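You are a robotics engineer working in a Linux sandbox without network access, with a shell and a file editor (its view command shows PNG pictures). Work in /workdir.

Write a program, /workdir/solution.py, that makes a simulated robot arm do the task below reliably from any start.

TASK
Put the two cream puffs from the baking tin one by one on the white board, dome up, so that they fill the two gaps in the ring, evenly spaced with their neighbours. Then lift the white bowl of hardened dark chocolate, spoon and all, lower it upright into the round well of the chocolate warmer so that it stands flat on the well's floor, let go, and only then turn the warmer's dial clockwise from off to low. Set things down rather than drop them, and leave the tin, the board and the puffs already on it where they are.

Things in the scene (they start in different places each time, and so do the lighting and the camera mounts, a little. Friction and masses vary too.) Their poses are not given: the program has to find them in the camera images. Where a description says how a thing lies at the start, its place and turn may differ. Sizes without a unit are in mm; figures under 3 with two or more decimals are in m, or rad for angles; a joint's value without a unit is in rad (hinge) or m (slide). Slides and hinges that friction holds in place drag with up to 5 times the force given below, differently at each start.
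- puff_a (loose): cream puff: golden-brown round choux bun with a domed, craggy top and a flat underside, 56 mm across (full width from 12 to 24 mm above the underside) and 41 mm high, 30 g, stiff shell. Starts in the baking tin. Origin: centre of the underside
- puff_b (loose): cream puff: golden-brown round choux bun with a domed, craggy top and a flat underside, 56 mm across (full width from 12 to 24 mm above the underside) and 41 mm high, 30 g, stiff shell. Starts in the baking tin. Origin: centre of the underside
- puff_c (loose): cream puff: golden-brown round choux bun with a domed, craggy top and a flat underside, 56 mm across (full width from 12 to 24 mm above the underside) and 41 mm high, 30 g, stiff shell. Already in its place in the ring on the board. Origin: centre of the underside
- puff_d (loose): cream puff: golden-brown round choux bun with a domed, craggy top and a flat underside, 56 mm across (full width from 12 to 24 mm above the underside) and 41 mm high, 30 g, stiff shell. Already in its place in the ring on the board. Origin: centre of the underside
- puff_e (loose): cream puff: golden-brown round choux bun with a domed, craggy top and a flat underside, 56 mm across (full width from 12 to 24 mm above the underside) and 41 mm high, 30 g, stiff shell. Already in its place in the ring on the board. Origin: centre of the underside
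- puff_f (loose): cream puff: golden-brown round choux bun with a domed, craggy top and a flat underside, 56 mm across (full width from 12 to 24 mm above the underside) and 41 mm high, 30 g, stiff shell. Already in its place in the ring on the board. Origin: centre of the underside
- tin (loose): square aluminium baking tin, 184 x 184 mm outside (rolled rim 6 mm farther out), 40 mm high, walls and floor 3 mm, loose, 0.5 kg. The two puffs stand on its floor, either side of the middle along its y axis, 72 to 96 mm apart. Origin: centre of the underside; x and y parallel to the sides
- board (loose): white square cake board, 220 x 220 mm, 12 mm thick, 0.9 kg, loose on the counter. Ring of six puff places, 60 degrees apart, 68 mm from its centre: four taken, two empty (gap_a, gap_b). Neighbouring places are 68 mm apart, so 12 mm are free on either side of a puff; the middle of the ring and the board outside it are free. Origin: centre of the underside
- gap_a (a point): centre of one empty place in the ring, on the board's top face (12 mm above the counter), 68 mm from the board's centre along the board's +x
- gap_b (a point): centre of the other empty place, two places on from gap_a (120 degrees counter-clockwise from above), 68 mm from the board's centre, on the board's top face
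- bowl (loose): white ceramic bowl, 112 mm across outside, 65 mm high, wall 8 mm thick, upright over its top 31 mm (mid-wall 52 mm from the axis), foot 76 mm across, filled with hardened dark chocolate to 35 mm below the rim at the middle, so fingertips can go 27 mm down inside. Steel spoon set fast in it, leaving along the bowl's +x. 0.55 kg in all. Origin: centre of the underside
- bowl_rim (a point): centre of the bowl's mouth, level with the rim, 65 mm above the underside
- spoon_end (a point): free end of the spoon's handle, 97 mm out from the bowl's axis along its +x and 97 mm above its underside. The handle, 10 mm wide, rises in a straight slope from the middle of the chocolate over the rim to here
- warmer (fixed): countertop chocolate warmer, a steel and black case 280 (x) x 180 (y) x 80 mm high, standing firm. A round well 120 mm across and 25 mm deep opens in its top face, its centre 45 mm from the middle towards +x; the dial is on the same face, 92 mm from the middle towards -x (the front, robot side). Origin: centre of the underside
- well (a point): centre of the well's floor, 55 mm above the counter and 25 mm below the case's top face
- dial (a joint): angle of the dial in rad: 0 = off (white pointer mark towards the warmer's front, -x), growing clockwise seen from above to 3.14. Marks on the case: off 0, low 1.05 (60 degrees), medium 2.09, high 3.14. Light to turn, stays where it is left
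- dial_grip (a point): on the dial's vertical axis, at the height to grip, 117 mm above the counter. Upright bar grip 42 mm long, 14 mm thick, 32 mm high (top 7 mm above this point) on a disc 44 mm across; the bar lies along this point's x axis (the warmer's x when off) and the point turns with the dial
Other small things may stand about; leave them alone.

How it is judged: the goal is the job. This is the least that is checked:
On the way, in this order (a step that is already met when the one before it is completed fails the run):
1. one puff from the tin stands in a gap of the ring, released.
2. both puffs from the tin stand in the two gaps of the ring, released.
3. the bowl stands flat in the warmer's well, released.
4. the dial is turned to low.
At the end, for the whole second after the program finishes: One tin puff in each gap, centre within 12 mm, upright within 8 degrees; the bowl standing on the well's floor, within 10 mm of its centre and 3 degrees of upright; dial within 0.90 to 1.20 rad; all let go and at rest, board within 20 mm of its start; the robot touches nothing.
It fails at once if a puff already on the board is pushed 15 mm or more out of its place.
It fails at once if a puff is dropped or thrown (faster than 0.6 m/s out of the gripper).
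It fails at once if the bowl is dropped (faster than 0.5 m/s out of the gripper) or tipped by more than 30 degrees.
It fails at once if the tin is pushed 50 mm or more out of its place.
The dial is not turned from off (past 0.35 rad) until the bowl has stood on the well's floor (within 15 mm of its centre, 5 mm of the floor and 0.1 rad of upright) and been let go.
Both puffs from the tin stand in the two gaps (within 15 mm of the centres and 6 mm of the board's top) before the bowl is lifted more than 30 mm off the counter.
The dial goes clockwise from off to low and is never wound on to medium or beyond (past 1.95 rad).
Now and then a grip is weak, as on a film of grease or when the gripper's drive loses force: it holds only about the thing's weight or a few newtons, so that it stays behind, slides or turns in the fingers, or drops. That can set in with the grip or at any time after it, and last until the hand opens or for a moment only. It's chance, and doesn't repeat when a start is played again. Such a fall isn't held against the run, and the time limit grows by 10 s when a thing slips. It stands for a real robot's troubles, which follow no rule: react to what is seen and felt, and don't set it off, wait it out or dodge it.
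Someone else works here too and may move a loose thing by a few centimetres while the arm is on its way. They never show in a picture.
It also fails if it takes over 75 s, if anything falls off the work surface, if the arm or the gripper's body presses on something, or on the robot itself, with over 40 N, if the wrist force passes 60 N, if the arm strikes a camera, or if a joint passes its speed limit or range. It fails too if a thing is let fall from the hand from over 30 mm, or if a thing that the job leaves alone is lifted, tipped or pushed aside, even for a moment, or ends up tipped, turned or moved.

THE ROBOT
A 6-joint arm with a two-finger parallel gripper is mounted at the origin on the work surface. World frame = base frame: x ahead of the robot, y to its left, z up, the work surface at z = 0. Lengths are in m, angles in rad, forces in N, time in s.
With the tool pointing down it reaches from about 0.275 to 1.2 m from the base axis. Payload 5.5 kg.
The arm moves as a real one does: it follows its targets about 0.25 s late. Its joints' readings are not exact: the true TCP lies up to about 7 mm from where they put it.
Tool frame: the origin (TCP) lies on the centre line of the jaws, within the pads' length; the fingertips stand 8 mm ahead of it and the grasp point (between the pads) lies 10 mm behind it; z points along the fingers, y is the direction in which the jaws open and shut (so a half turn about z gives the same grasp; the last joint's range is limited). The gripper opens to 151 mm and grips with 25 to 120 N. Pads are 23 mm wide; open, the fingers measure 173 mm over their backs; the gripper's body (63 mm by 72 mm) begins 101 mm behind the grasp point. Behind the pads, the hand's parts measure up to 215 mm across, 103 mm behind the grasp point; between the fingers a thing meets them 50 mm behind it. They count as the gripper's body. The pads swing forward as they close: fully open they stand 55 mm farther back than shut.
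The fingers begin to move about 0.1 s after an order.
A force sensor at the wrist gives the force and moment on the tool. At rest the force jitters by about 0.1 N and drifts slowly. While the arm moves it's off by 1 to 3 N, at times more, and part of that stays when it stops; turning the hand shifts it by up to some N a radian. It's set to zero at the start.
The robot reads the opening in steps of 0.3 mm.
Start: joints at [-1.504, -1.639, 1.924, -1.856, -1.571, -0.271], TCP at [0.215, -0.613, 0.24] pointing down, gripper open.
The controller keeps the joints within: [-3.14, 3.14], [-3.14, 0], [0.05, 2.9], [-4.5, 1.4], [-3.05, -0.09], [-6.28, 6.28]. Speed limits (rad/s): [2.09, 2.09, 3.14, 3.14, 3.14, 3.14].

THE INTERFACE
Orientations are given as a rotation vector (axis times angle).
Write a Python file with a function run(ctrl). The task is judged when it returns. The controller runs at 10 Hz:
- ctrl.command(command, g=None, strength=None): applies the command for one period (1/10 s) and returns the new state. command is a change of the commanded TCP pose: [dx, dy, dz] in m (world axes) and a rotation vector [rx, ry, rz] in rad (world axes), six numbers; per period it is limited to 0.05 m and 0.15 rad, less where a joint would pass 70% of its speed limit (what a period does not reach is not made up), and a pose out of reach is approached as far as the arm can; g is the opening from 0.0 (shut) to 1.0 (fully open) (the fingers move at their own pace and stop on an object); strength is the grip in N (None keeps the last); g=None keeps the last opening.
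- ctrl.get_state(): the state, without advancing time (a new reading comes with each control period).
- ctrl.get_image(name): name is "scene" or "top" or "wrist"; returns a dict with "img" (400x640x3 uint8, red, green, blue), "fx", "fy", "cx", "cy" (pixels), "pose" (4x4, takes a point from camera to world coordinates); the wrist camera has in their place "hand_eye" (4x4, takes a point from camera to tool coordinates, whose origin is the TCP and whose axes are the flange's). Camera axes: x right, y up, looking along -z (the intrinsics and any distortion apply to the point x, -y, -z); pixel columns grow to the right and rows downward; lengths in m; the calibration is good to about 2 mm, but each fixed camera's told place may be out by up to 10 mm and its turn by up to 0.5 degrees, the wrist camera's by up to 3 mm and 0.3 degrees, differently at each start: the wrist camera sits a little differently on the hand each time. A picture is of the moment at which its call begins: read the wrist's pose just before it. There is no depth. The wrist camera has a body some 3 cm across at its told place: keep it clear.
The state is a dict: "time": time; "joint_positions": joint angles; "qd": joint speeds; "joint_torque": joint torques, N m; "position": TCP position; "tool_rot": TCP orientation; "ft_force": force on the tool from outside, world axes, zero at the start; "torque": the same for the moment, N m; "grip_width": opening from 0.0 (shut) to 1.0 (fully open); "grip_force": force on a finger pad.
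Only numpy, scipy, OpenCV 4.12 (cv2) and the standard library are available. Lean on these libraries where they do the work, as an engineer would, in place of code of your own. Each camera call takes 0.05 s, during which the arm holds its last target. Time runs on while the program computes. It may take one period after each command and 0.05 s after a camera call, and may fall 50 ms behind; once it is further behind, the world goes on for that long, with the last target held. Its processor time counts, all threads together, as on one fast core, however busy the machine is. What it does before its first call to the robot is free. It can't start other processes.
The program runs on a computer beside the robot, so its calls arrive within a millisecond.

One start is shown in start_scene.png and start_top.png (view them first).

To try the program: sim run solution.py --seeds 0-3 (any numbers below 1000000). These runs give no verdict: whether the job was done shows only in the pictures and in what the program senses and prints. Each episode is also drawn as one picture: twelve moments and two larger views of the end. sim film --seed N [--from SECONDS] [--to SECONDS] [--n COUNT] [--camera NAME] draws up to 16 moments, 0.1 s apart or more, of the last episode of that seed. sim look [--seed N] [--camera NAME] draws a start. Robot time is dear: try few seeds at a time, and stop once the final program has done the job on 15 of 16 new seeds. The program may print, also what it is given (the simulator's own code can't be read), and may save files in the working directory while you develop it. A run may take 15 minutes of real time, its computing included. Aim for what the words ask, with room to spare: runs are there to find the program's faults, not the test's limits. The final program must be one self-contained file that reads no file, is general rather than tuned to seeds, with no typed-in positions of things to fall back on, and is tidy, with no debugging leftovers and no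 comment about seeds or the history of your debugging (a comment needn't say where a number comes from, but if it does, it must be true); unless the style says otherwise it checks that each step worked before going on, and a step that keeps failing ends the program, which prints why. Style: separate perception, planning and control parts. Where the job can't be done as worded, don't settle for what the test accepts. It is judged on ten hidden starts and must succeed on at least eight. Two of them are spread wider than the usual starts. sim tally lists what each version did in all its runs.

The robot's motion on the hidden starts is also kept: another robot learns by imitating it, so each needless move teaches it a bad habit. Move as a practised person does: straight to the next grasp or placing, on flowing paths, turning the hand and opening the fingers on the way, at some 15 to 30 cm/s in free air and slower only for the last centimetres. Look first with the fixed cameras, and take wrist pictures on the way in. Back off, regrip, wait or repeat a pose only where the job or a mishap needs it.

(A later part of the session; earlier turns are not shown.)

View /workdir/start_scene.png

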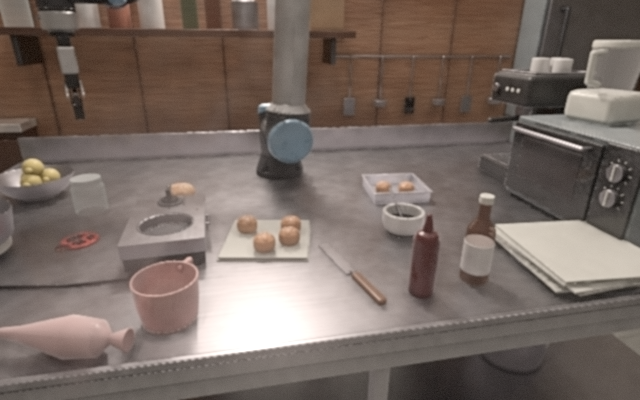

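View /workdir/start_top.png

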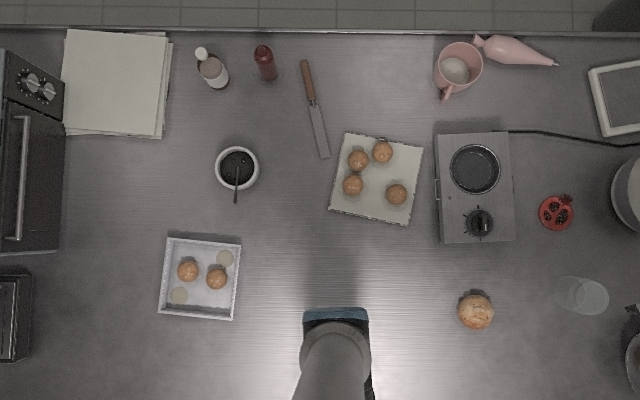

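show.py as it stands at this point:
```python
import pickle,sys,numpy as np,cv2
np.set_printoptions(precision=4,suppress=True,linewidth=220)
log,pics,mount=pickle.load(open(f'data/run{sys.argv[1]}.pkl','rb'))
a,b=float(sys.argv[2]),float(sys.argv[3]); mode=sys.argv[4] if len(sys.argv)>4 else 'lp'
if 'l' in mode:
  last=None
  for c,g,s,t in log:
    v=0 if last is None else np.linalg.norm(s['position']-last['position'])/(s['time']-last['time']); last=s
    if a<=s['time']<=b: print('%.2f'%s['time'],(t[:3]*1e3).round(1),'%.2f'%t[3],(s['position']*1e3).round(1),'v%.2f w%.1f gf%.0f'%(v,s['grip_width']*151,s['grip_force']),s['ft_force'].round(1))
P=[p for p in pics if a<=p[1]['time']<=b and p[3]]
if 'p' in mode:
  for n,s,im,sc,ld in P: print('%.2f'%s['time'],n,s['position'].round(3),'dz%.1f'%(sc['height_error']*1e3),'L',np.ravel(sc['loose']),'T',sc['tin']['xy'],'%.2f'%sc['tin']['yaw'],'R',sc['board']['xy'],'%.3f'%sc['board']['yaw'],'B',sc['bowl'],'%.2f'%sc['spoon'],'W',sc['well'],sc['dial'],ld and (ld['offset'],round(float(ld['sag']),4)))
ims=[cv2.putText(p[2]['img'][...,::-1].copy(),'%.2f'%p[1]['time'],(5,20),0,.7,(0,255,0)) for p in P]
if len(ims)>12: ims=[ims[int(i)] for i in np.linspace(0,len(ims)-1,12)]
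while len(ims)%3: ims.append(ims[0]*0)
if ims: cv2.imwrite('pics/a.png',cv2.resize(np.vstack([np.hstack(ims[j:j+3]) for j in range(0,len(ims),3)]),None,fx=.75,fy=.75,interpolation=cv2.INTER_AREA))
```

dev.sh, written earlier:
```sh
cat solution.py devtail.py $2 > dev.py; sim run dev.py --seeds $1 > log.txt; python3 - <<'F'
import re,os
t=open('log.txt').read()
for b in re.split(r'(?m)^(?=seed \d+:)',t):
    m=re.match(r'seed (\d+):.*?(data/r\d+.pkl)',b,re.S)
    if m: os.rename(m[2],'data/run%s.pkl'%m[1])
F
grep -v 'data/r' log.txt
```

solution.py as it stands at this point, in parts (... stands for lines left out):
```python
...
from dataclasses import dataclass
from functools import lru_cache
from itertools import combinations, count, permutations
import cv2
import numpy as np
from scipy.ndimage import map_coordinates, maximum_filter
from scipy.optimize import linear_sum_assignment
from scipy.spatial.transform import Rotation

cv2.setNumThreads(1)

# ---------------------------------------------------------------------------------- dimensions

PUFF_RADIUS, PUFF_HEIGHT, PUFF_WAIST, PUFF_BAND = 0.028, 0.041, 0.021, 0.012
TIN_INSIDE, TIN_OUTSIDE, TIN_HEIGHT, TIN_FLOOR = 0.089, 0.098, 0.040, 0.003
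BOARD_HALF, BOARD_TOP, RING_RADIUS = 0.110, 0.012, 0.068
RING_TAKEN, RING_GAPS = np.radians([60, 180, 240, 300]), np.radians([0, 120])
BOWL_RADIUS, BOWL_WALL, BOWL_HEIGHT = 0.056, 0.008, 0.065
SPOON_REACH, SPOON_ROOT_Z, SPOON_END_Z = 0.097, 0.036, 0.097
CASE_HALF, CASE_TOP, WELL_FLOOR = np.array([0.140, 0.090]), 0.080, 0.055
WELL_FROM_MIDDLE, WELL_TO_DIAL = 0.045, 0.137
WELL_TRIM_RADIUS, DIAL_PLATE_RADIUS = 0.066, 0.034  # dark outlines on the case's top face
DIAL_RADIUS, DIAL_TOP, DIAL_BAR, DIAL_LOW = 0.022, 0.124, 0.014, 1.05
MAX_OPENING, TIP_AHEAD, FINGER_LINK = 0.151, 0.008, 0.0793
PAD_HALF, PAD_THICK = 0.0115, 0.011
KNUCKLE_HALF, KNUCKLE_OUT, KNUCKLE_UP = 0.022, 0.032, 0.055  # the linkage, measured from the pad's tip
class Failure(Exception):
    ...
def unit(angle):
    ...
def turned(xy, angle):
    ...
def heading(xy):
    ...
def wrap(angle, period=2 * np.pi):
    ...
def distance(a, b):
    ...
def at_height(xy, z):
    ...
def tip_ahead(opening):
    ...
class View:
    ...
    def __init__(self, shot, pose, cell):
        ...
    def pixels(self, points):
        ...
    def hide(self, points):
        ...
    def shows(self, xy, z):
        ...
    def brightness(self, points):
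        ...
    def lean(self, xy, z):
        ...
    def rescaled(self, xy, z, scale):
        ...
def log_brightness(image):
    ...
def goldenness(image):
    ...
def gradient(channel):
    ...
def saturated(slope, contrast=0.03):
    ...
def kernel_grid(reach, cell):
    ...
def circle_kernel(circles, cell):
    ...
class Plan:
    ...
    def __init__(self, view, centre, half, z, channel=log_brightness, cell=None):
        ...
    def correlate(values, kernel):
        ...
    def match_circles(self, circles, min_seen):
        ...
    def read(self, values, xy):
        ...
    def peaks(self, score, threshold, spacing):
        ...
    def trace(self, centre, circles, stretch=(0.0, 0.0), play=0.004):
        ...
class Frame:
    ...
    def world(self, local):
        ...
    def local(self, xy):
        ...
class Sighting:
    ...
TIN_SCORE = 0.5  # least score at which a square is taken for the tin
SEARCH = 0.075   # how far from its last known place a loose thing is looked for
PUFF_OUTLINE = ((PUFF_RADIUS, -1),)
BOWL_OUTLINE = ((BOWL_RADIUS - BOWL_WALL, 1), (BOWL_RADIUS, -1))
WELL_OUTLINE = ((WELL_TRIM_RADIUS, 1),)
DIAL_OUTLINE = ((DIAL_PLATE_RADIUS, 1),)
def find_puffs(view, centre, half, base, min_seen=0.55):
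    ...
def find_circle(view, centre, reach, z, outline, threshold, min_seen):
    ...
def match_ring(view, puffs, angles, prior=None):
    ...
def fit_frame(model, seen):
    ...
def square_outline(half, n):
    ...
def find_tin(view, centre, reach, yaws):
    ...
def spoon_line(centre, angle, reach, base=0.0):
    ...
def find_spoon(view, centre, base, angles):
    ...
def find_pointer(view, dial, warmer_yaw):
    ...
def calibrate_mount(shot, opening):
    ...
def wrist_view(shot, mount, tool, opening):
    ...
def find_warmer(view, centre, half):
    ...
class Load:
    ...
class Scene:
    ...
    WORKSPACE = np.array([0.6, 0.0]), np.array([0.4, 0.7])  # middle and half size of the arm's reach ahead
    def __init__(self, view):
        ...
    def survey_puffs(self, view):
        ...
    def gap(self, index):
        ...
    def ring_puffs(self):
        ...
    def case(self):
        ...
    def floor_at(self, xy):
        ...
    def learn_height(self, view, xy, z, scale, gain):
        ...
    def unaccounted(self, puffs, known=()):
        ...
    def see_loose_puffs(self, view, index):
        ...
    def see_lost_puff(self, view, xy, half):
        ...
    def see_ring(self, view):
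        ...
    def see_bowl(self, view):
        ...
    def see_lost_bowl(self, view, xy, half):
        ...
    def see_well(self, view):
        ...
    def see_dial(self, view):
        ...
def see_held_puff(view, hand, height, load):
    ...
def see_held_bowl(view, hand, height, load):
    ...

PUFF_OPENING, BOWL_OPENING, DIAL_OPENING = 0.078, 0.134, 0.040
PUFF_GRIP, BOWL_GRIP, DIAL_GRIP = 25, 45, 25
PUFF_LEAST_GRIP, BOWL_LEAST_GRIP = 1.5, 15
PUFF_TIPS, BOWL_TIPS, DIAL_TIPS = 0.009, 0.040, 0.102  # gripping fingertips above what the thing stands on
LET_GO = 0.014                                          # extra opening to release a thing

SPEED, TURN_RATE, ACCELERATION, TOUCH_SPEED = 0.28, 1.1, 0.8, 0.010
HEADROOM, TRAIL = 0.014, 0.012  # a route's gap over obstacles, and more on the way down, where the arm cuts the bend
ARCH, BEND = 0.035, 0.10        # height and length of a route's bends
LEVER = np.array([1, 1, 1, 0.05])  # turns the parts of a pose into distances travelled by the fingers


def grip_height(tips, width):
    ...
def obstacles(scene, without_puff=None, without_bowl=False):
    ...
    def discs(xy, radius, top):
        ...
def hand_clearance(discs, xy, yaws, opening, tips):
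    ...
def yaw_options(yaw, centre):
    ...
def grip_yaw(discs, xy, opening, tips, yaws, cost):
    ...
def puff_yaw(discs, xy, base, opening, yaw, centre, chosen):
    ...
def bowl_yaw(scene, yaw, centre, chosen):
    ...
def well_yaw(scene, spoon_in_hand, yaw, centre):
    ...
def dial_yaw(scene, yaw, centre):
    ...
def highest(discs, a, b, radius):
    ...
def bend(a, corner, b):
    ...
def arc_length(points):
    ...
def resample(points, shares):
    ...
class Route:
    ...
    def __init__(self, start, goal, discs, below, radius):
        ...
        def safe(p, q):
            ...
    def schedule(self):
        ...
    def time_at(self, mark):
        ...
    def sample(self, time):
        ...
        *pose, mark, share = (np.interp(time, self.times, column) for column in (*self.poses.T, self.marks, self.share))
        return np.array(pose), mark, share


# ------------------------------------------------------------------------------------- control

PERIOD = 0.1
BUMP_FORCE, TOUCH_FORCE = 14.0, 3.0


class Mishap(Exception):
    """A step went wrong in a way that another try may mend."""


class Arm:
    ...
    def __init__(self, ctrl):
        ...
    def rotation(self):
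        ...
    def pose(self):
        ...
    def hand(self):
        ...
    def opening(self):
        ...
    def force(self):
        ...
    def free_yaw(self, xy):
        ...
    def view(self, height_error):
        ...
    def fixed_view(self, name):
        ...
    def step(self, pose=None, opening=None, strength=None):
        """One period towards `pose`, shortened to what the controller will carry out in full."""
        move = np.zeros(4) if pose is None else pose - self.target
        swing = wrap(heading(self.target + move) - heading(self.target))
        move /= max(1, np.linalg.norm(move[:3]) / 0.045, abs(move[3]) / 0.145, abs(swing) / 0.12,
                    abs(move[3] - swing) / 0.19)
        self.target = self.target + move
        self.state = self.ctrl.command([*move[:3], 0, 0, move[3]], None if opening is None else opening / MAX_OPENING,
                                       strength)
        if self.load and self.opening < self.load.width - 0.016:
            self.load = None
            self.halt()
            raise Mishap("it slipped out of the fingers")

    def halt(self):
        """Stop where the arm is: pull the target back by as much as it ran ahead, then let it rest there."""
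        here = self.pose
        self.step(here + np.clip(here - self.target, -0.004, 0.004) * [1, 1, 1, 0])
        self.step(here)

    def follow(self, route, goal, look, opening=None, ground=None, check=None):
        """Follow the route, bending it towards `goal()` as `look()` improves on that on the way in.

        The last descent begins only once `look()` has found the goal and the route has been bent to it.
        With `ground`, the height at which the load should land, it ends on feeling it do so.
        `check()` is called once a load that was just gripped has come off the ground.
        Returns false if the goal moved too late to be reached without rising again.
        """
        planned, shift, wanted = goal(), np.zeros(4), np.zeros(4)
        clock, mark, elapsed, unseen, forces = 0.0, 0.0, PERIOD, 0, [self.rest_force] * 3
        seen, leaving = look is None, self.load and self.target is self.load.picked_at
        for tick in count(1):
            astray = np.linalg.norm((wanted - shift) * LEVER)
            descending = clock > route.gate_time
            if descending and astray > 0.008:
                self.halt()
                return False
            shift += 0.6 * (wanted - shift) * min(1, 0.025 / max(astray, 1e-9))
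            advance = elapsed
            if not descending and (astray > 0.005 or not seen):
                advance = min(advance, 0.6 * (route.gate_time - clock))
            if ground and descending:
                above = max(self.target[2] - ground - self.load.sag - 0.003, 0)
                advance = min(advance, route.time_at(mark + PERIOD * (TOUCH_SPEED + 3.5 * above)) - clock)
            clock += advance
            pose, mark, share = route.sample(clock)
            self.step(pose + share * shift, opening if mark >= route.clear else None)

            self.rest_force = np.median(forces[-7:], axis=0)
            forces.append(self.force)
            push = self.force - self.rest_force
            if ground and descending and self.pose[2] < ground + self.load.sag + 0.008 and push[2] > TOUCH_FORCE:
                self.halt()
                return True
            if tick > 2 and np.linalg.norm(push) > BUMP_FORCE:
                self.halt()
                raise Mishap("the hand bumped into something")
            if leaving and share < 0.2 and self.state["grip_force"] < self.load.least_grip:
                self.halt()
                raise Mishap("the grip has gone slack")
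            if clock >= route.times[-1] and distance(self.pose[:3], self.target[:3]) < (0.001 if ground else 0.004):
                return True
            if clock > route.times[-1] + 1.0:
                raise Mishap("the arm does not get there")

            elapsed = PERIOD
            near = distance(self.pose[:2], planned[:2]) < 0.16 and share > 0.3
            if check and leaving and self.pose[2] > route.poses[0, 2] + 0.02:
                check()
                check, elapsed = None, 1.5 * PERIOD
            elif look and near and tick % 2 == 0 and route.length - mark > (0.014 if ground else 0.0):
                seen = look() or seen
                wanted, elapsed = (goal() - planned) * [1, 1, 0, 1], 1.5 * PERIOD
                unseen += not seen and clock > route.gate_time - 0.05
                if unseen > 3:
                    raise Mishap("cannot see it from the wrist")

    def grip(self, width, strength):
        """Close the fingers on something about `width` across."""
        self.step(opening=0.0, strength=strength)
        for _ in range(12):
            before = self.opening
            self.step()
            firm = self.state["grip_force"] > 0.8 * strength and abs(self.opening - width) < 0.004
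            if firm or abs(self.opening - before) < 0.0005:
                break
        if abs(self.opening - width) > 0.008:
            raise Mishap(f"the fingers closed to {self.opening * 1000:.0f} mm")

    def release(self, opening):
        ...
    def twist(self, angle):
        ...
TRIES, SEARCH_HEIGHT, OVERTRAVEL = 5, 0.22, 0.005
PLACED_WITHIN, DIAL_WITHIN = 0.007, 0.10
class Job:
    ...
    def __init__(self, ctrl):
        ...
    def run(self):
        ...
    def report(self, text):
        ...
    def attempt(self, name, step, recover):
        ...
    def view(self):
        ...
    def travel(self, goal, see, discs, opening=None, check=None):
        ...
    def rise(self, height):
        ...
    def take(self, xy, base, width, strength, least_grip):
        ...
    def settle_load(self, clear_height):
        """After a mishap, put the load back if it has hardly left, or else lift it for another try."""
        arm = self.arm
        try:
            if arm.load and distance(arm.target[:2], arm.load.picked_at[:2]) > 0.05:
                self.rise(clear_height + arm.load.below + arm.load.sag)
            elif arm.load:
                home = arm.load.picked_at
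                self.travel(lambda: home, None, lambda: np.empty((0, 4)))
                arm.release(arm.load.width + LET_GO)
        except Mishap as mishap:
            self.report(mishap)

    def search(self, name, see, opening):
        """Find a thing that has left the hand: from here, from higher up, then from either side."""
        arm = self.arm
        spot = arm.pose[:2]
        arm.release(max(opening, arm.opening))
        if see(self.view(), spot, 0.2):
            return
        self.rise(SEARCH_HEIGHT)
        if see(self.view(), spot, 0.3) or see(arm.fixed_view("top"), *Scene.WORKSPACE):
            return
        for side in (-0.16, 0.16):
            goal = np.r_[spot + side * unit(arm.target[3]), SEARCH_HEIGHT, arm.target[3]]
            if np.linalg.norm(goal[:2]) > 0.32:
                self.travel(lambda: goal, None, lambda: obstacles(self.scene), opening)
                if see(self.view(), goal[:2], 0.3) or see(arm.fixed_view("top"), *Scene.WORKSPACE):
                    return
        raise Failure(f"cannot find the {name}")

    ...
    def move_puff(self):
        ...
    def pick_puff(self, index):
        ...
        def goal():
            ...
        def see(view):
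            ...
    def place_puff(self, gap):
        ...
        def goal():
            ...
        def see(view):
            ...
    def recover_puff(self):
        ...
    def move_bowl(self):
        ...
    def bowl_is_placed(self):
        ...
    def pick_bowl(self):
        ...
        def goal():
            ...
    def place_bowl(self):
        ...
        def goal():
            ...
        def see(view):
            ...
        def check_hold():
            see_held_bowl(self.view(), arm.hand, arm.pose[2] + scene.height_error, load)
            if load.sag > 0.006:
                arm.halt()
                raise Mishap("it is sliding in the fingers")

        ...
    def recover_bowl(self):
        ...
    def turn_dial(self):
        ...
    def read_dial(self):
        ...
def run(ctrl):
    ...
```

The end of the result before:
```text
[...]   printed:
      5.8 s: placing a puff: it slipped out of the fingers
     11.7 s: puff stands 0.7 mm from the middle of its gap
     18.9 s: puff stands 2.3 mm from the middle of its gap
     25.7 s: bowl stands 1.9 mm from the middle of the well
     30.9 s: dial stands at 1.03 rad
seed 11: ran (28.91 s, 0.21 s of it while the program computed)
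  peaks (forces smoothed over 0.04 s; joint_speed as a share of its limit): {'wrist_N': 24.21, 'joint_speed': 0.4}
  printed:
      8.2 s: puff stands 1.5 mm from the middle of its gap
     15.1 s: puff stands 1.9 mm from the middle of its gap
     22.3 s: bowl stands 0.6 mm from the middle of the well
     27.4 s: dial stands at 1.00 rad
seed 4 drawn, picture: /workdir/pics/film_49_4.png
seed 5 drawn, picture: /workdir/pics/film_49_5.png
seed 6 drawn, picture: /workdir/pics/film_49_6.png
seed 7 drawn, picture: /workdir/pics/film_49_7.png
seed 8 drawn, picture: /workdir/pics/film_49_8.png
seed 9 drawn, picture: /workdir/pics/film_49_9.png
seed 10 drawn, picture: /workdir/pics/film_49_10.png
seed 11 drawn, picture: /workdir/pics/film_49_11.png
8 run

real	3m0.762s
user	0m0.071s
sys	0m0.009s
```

```bash
cd /workdir; cat > pk.py <<'E'
import pickle,sys,numpy as np
for seed in sys.argv[1:]:
    log,pics,m=pickle.load(open(f'data/run{seed}.pkl','rb'))
    out=[];cur=None
    for c,g,s,t in log:
        f=np.linalg.norm(s['ft_force'])
        if f>9:
            if cur is None or f>cur[1]: cur=(s['time'],f,s['position'][2])
        elif cur: out.append(cur);cur=None
    print(seed,' '.join('%.1fs:%.0fN@%.0f'%(a,b,c*1e3) for a,b,c in out),'dz',[round(float(p[3]['height_error'])*1e3,1) for p in pics if p[3]][::6])
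E
python3 pk.py 0 1 2 3 4 5 6 7 8 9 10 11; python3 show.py 5 5 7.5 l; python3 show.py 10 5 7 l;python3 show.py 5 4 8 p >/dev/null
```

View /workdir/pics/film_49_10.png

```text
0 11.0s:18N@25 18.5s:16N@27 22.2s:13N@29 29.4s:9N@113 30.1s:12N@113 dz [0.0, 0.0, -1.6, -2.5, -3.0, -2.4, -2.4]
1 9.7s:26N@24 16.6s:26N@27 20.0s:10N@29 20.3s:9N@36 27.1s:17N@111 dz [0.0, 0.0, -2.4, -4.7, -3.5, -1.1, -1.1]
2 7.7s:25N@24 14.2s:17N@26 17.7s:10N@29 18.1s:9N@48 22.1s:11N@84 24.8s:27N@112 dz [0.0, -0.9, -0.9, -2.9, -1.8, -1.8]
3 17.5s:30N@27 21.3s:13N@31 26.3s:12N@86 28.9s:28N@114 dz [0.0, 0.0, -2.4, -2.8, -4.5, -3.7, -3.7, -3.7]
4 7.8s:17N@24 14.2s:24N@26 17.8s:10N@29 21.8s:14N@84 24.6s:20N@112 25.9s:19N@112 dz [0.0, 0.0, -2.1, -3.0, -1.6, -1.6, -1.6]
5 6.0s:59N@55 8.2s:10N@16 11.7s:22N@24 19.3s:31N@26 22.5s:12N@30 23.1s:10N@77 23.7s:9N@167 29.1s:18N@112 30.6s:9N@112 dz [0.0, 0.0, -2.2, -3.6, -2.1, -1.5, -1.5]
6 16.0s:33N@27 19.2s:14N@30 26.0s:19N@112 27.4s:11N@112 dz [0.0, -2.3, -2.7, -3.9, -1.9, -1.9, -1.9]
7 7.8s:23N@25 14.7s:17N@27 18.6s:12N@29 26.8s:23N@110 dz [0.0, -1.3, -2.4, -3.3, 0.8, 0.8, 0.8]
8 8.8s:21N@24 16.3s:23N@25 19.8s:12N@27 28.4s:17N@111 dz [0.0, -2.3, -0.8, -1.0, -0.8, -0.8, -0.8]
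9 8.5s:19N@25 15.7s:22N@26 19.0s:11N@30 25.6s:25N@111 27.3s:9N@111 dz [0.0, -2.5, -2.3, -4.1, -1.2, -1.2, -1.2]
10 5.0s:10N@16 5.7s:58N@54 7.8s:9N@16 11.4s:21N@25 18.6s:29N@27 21.6s:15N@30 28.1s:23N@111 29.8s:9N@112 dz [0.0, 0.0, -2.6, -2.7, -3.8, -1.3, -1.3]
11 7.9s:16N@24 11.2s:9N@20 14.8s:25N@29 17.9s:12N@29 22.0s:10N@84 24.8s:10N@110 26.0s:11N@110 dz [0.0, -4.1, -4.1, -3.0, -0.0, -0.0]
5.06 [480.4 362.1  14.9] -1.34 [480.3 361.6  18. ] v0.03 w77.9 gf0 [0.3 0.7 0.1]
5.16 [480.4 362.1  14.9] -1.34 [480.3 361.8  16.4] v0.02 w77.9 gf0 [0.9 0.  0.4]
5.26 [480.4 362.1  14.9] -1.34 [480.4 361.9  15.6] v0.01 w63.7 gf0 [ 0.6 -0.   0.3]
5.36 [480.4 362.1  14.9] -1.34 [480.7 362.1  15.6] v0.00 w54.8 gf25 [-1.2 -0.7  8.3]
5.46 [480.4 362.1  20.9] -1.34 [480.8 362.2  15.7] v0.00 w54.8 gf26 [0.9 0.  2.9]
5.56 [480.4 362.1  34.9] -1.34 [480.3 362.   17.3] v0.02 w54.5 gf27 [ 1.  -0.5 -1.5]
5.66 [480.4 362.1  56.9] -1.34 [480.2 362.   23.6] v0.06 w55.3 gf3 [-0.5 -0.7 -2.2]
5.76 [480.3 360.2  83.1] -1.34 [480.4 361.9  36. ] v0.12 w55.0 gf0 [ 0.1  0.4 -1. ]
5.86 [480.5 363.2  38.2] -1.34 [481.2 361.9  52.2] v0.16 w35.8 gf0 [ 0.4 -0.7  5.1]
5.96 [481.9 360.5  56.2] -1.34 [482.1 362.5  54.7] v0.03 w12.9 gf31 [-16.1  -5.3  56.4]
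6.06 [481.2 361.9  52.2] -1.34 [484.4 363.   55.9] v0.03 w0.0 gf14 [ 3.6  3.7 27.8]
6.16 [481.2 361.9  52.2] -1.34 [484.4 363.   55.8] v0.00 w0.0 gf16 [ 2.6  3.4 31.7]
6.26 [481.2 361.9  52.2] -1.34 [484.5 362.9  55.5] v0.00 w14.2 gf12 [ 6.2  1.5 24.6]
6.36 [481.2 361.9  52.2] -1.34 [483.6 362.6  54.5] v0.01 w30.5 gf7 [ 3.9  0.7 14.1]
6.46 [481.2 361.9  52.2] -1.34 [481.9 362.1  53. ] v0.02 w46.4 gf0 [ 0.3  0.1 -0.4]
6.56 [481.2 361.9  52.2] -1.34 [481.2 361.9  52.3] v0.01 w62.6 gf0 [ 0.5 -0.2  0.2]
6.66 [481.2 361.9  52.2] -1.34 [481.1 361.9  52.2] v0.00 w77.4 gf0 [0.8 0.  0.3]
6.81 [481.1 361.9  58.2] -1.34 [481.1 361.8  52.4] v0.00 w77.9 gf0 [ 0.5  0.1 -0.2]
6.91 [477.4 360.9  69.8] -1.37 [480.9 361.8  54.4] v0.02 w77.9 gf0 [ 0.7  0.2 -1.3]
7.06 [460.4 356.6  71.3] -1.42 [478.8 361.3  62.3] v0.05 w77.9 gf0 [1.1 0.3 0.8]
7.16 [455.8 355.7  60.2] -1.44 [473.1 359.8  66.2] v0.07 w77.9 gf0 [-0.6 -0.4  1.2]
7.31 [455.7 355.9  36.1] -1.44 [463.3 357.5  63.5] v0.07 w77.9 gf0 [-1.1 -0.4  1.2]
7.41 [455.7 355.9  25.8] -1.44 [460.  356.9  54.4] v0.10 w77.9 gf0 [ 0.  -1.5  1.3]
5.05 [339.  285.   14.9] -1.34 [339.4 285.   15.6] v0.00 w54.8 gf24 [-2.3 -0.8  9.5]
5.15 [339.  285.   20.9] -1.34 [339.5 285.1  15.7] v0.00 w54.8 gf25 [-0.6 -0.2  4. ]
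5.25 [339.  285.   34.9] -1.34 [338.9 284.9  17.3] v0.02 w54.8 gf21 [-0.7  0.1 -1.5]
5.35 [339.  285.   56.9] -1.34 [338.8 284.9  23.7] v0.06 w55.3 gf2 [ 0.2 -0.3 -1.7]
5.45 [339.8 283.3  83. ] -1.35 [339.2 284.9  36.1] v0.12 w54.8 gf0 [ 0.2 -0.4 -2.3]
5.55 [338.7 286.   38.1] -1.34 [340.3 284.8  52.1] v0.16 w34.9 gf0 [-0.7  0.2  2.8]
5.65 [341.8 283.6  56.1] -1.34 [341.1 285.3  54.4] v0.02 w11.5 gf30 [-10.8  -1.9  56.6]
5.75 [340.3 284.8  52.1] -1.34 [342.9 285.6  55.1] v0.02 w3.1 gf20 [-7.2 -0.1 41.4]
5.85 [340.3 284.8  52.1] -1.34 [343.  285.5  55.2] v0.00 w0.6 gf23 [-9.9 -1.3 44.7]
5.95 [340.3 284.8  52.1] -1.34 [343.2 285.5  54.8] v0.00 w14.8 gf11 [ 4.7  1.3 21.3]
6.05 [340.3 284.8  52.1] -1.34 [342.3 285.3  53.9] v0.01 w30.7 gf5 [ 2.3  1.  10.7]
6.15 [340.3 284.8  52.1] -1.34 [340.7 284.9  52.6] v0.02 w46.9 gf0 [-0.5 -0.7 -0.6]
6.25 [340.3 284.8  52.1] -1.34 [340.3 284.8  52.2] v0.01 w62.9 gf0 [-0.2  0.2  0. ]
6.35 [340.3 284.8  52.1] -1.34 [340.3 284.8  52.1] v0.00 w77.4 gf0 [-0.2  0.2  0. ]
6.50 [340.2 284.8  58.1] -1.35 [340.2 284.8  52.3] v0.00 w77.9 gf0 [-0.3  0.1 -0.2]
6.60 [336.3 283.7  68.9] -1.39 [340.  284.7  54.3] v0.02 w77.9 gf0 [-0.1  0.1 -0.2]
6.75 [320.6 279.6  68.4] -1.47 [337.9 284.2  61.8] v0.05 w77.9 gf0 [0.5 0.7 0.1]
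6.85 [317.8 279.1  56. ] -1.50 [332.5 282.7  64.9] v0.06 w77.9 gf0 [-0.4  0.2  1.8]
7.00 [318.  279.2  33.2] -1.50 [324.1 280.7  60.7] v0.06 w77.9 gf0 [-0.5  0.5  0.8]
```

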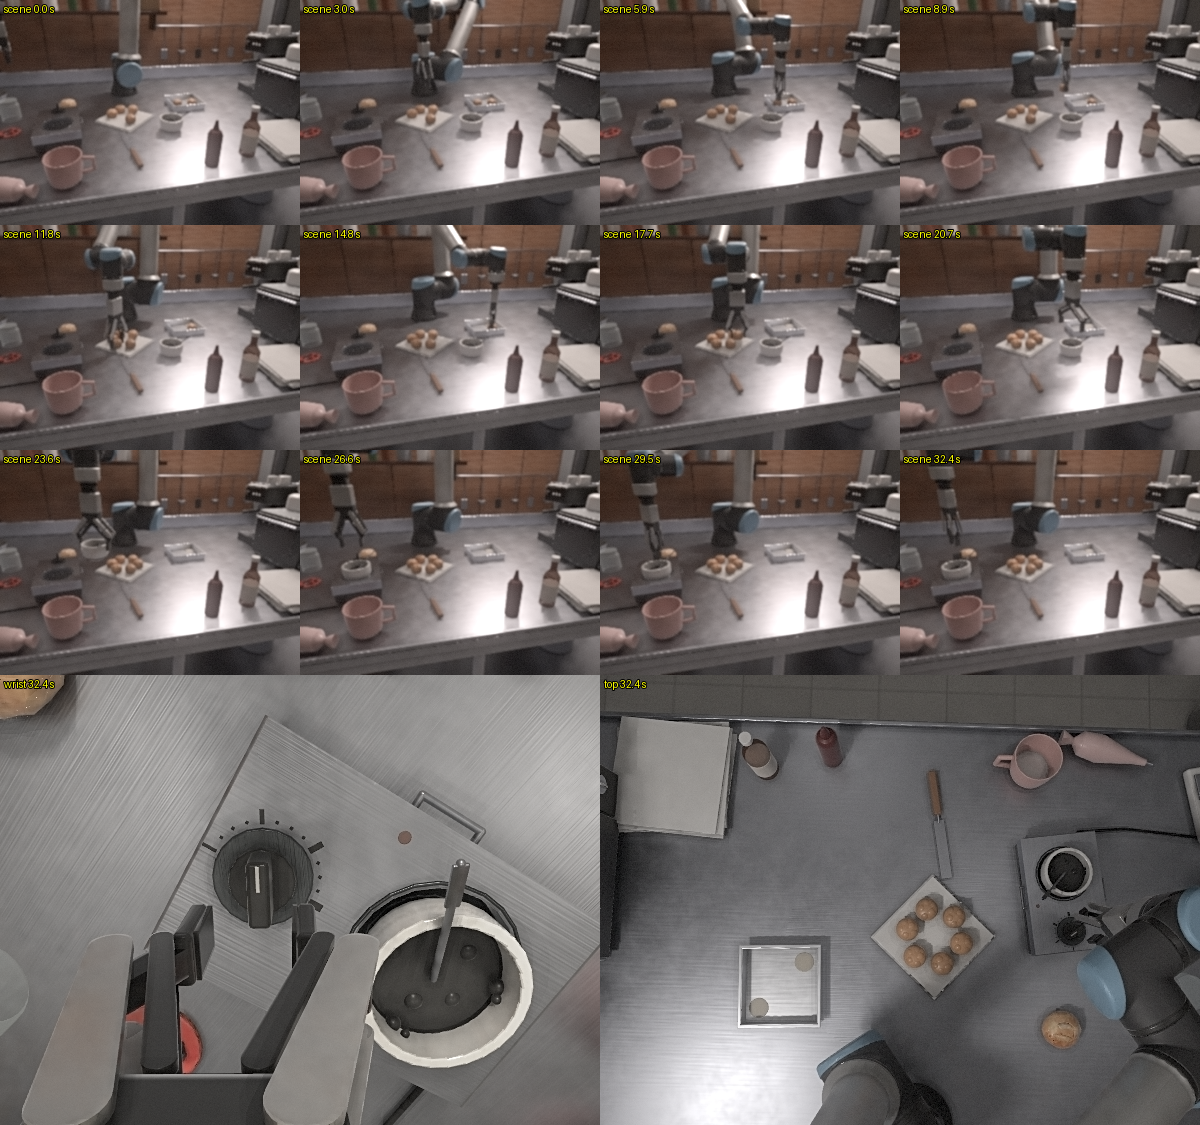

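```bash
cd /workdir; python3 - <<'E'
s=open('solution.py').read()
def rep(a,b):
    global s
    assert s.count(a)>=1,a
    s=s.replace(a,b)
def cut(a,b,new):
    global s
    i=s.index(a);j=s.index(b,i) if b else len(s); s=s[:i]+new+s[j:]
cut("    def halt(","    def follow(",'''    def halt(self):
        """Stop a descent where the arm is, by pulling back the target that runs ahead of it.

        Any other motion is left to run out.
        """
        here = self.pose
        if self.target[2] < here[2] + 0.001:
            self.step(here + [0, 0, min(here[2] - self.target[2], 0.004), 0])
            self.step(here)

    def settle(self):
        for _ in range(6):
            if distance(self.pose[:3], self.target[:3]) > 0.004:
                self.step()

''')
rep("self.opening < self.load.width - 0.016:","self.opening < self.load.width - 0.007:")
rep("self.step(opening=0.0, strength=strength)","self.step(opening=max(width - SQUEEZE, 0.0), strength=strength)")
rep("BUMP_FORCE, TOUCH_FORCE = 14.0, 3.0","BUMP_FORCE, TOUCH_FORCE = 14.0, 3.0\nSQUEEZE = 0.012  # how far past a thing's width the fingers are sent, so that they stop short if it is lost")
rep('''                self.halt()
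                raise Mishap("the grip has''','''                raise Mishap("the grip has''')
rep('''                arm.halt()
                raise Mishap("it is sliding''','''                raise Mishap("it is sliding''')
rep('''                self.halt()
                raise Mishap("the hand bumped''','''                self.step(self.pose + np.r_[0.003 * push / np.linalg.norm(push), 0])
                raise Mishap("the hand bumped''')
rep('''        try:
            if arm.load and''','''        try:
            arm.settle()
            if arm.load and''')
rep("0.28, 1.1, 0.8, 0.010","0.28, 1.1, 0.8, 0.008")
rep("0.028, 0.041, 0.021, 0.012","0.028, 0.041, 0.022, 0.012")
rep("        spot = arm.pose[:2]\n","        spot = arm.lost_at\n".replace("arm.lost_at","arm.pose[:2]"))
open('solution.py','w').write(s)
E
cat > hook1.py <<'E'

def HOOK(r):
    # forced losses: (big load?, horizontal distance from the pick)
    import os
    k=int(open('data/k').read()); open('data/k','w').write(str(k+1))
    plans=[[(False,.10),(True,-.015)],[(False,.17),(True,.03)],[(False,.04),(False,.13)],[(False,.22)]]
    todo=plans[k%len(plans)]; print('plan',todo); orig=r.c.command; left=[0,0]
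    def command(cmd,g=None,strength=None):
        a=r.job.arm; L=a.load
        if left[0]>0:
            left[0]-=1
            if left[0]==0 and g is None: g=left[1]
        elif L and todo and (L.width>.08)==todo[0][0] and (distance(a.pose[:2],L.picked_at[:2])>todo[0][1] if todo[0][1]>0 else a.pose[2]>L.picked_at[2]-todo[0][1]):
            todo.pop(0); g=(L.width+.006)/.151; left[:]=[2,(L.width-.011)/.151]; print('forced drop',round(a.state['time'],1),a.pose.round(3))
        st=orig(cmd,g,strength); r.log.append((np.array(cmd),g,st,a.target.copy())); return st
    r.command=command
E
echo 0 > data/k; for s in 20 21 22 23; do bash dev.sh $s hook1.py; done
```

```text
seed 20: ran (41.39 s, 0.24 s of it while the program computed)
  peaks (forces smoothed over 0.04 s; joint_speed as a share of its limit): {'wrist_N': 21.82, 'joint_speed': 0.4}; upsets: ['bowl was moved 26 mm at 3.1 s']
  printed:
    plan [(False, 0.1), (True, -0.015)]
    forced drop 6.4 [ 0.5    0.203  0.125 -1.307]
      7.0 s: placing a puff: it slipped out of the fingers
     15.6 s: puff stands 0.9 mm from the middle of its gap
     23.8 s: puff stands 0.5 mm from the middle of its gap
    forced drop 27.1 [ 0.513  0.208  0.047 -1.554]
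     27.3 s: moving the bowl: the grip has gone slack
     27.5 s: it slipped out of the fingers
     34.7 s: bowl stands 1.8 mm from the middle of the well
     39.9 s: dial stands at 1.04 rad
seed 20 drawn, picture: /workdir/pics/film_50_20.png
1 run
seed 21: stopped at 7.18 s: the force at the wrist passed 60 N (7.18 s, 0.42 s of it while the program computed)
  peaks (forces smoothed over 0.04 s; joint_speed as a share of its limit): {'wrist_N': 68.87, 'joint_speed': 0.35}
  printed:
    plan [(False, 0.17), (True, 0.03)]
    forced drop 6.7 [ 0.477  0.081  0.119 -1.871]
seed 21 drawn, picture: /workdir/pics/film_51_21.png
1 run
seed 22: ran (35.63 s, 0.28 s of it while the program computed)
  peaks (forces smoothed over 0.04 s; joint_speed as a share of its limit): {'wrist_N': 17.07, 'joint_speed': 0.44}
  printed:
    plan [(False, 0.04), (False, 0.13)]
    forced drop 6.2 [ 0.414  0.29   0.116 -1.362]
    forced drop 6.5 [ 0.446  0.217  0.126 -1.396]
      6.8 s: placing a puff: it slipped out of the fingers
     13.1 s: puff stands 2.1 mm from the middle of its gap
     21.4 s: puff stands 2.6 mm from the middle of its gap
     29.0 s: bowl stands 1.0 mm from the middle of the well
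     34.1 s: dial stands at 1.04 rad
seed 22 drawn, picture: /workdir/pics/film_52_22.png
1 run
seed 23: ran (38.27 s, 0.17 s of it while the program computed)
  peaks (forces smoothed over 0.04 s; joint_speed as a share of its limit): {'wrist_N': 26.89, 'joint_speed': 0.49}; upsets: ['bowl was moved 27 mm at 3.7 s']
  printed:
    plan [(False, 0.22)]
    forced drop 6.5 [ 0.512  0.122  0.127 -1.262]
      7.1 s: placing a puff: it slipped out of the fingers
     15.1 s: puff stands 2.2 mm from the middle of its gap
     22.6 s: puff stands 1.0 mm from the middle of its gap
     31.6 s: bowl stands 1.6 mm from the middle of the well
     36.8 s: dial stands at 1.04 rad
seed 23 drawn, picture: /workdir/pics/film_53_23.png
1 run
```

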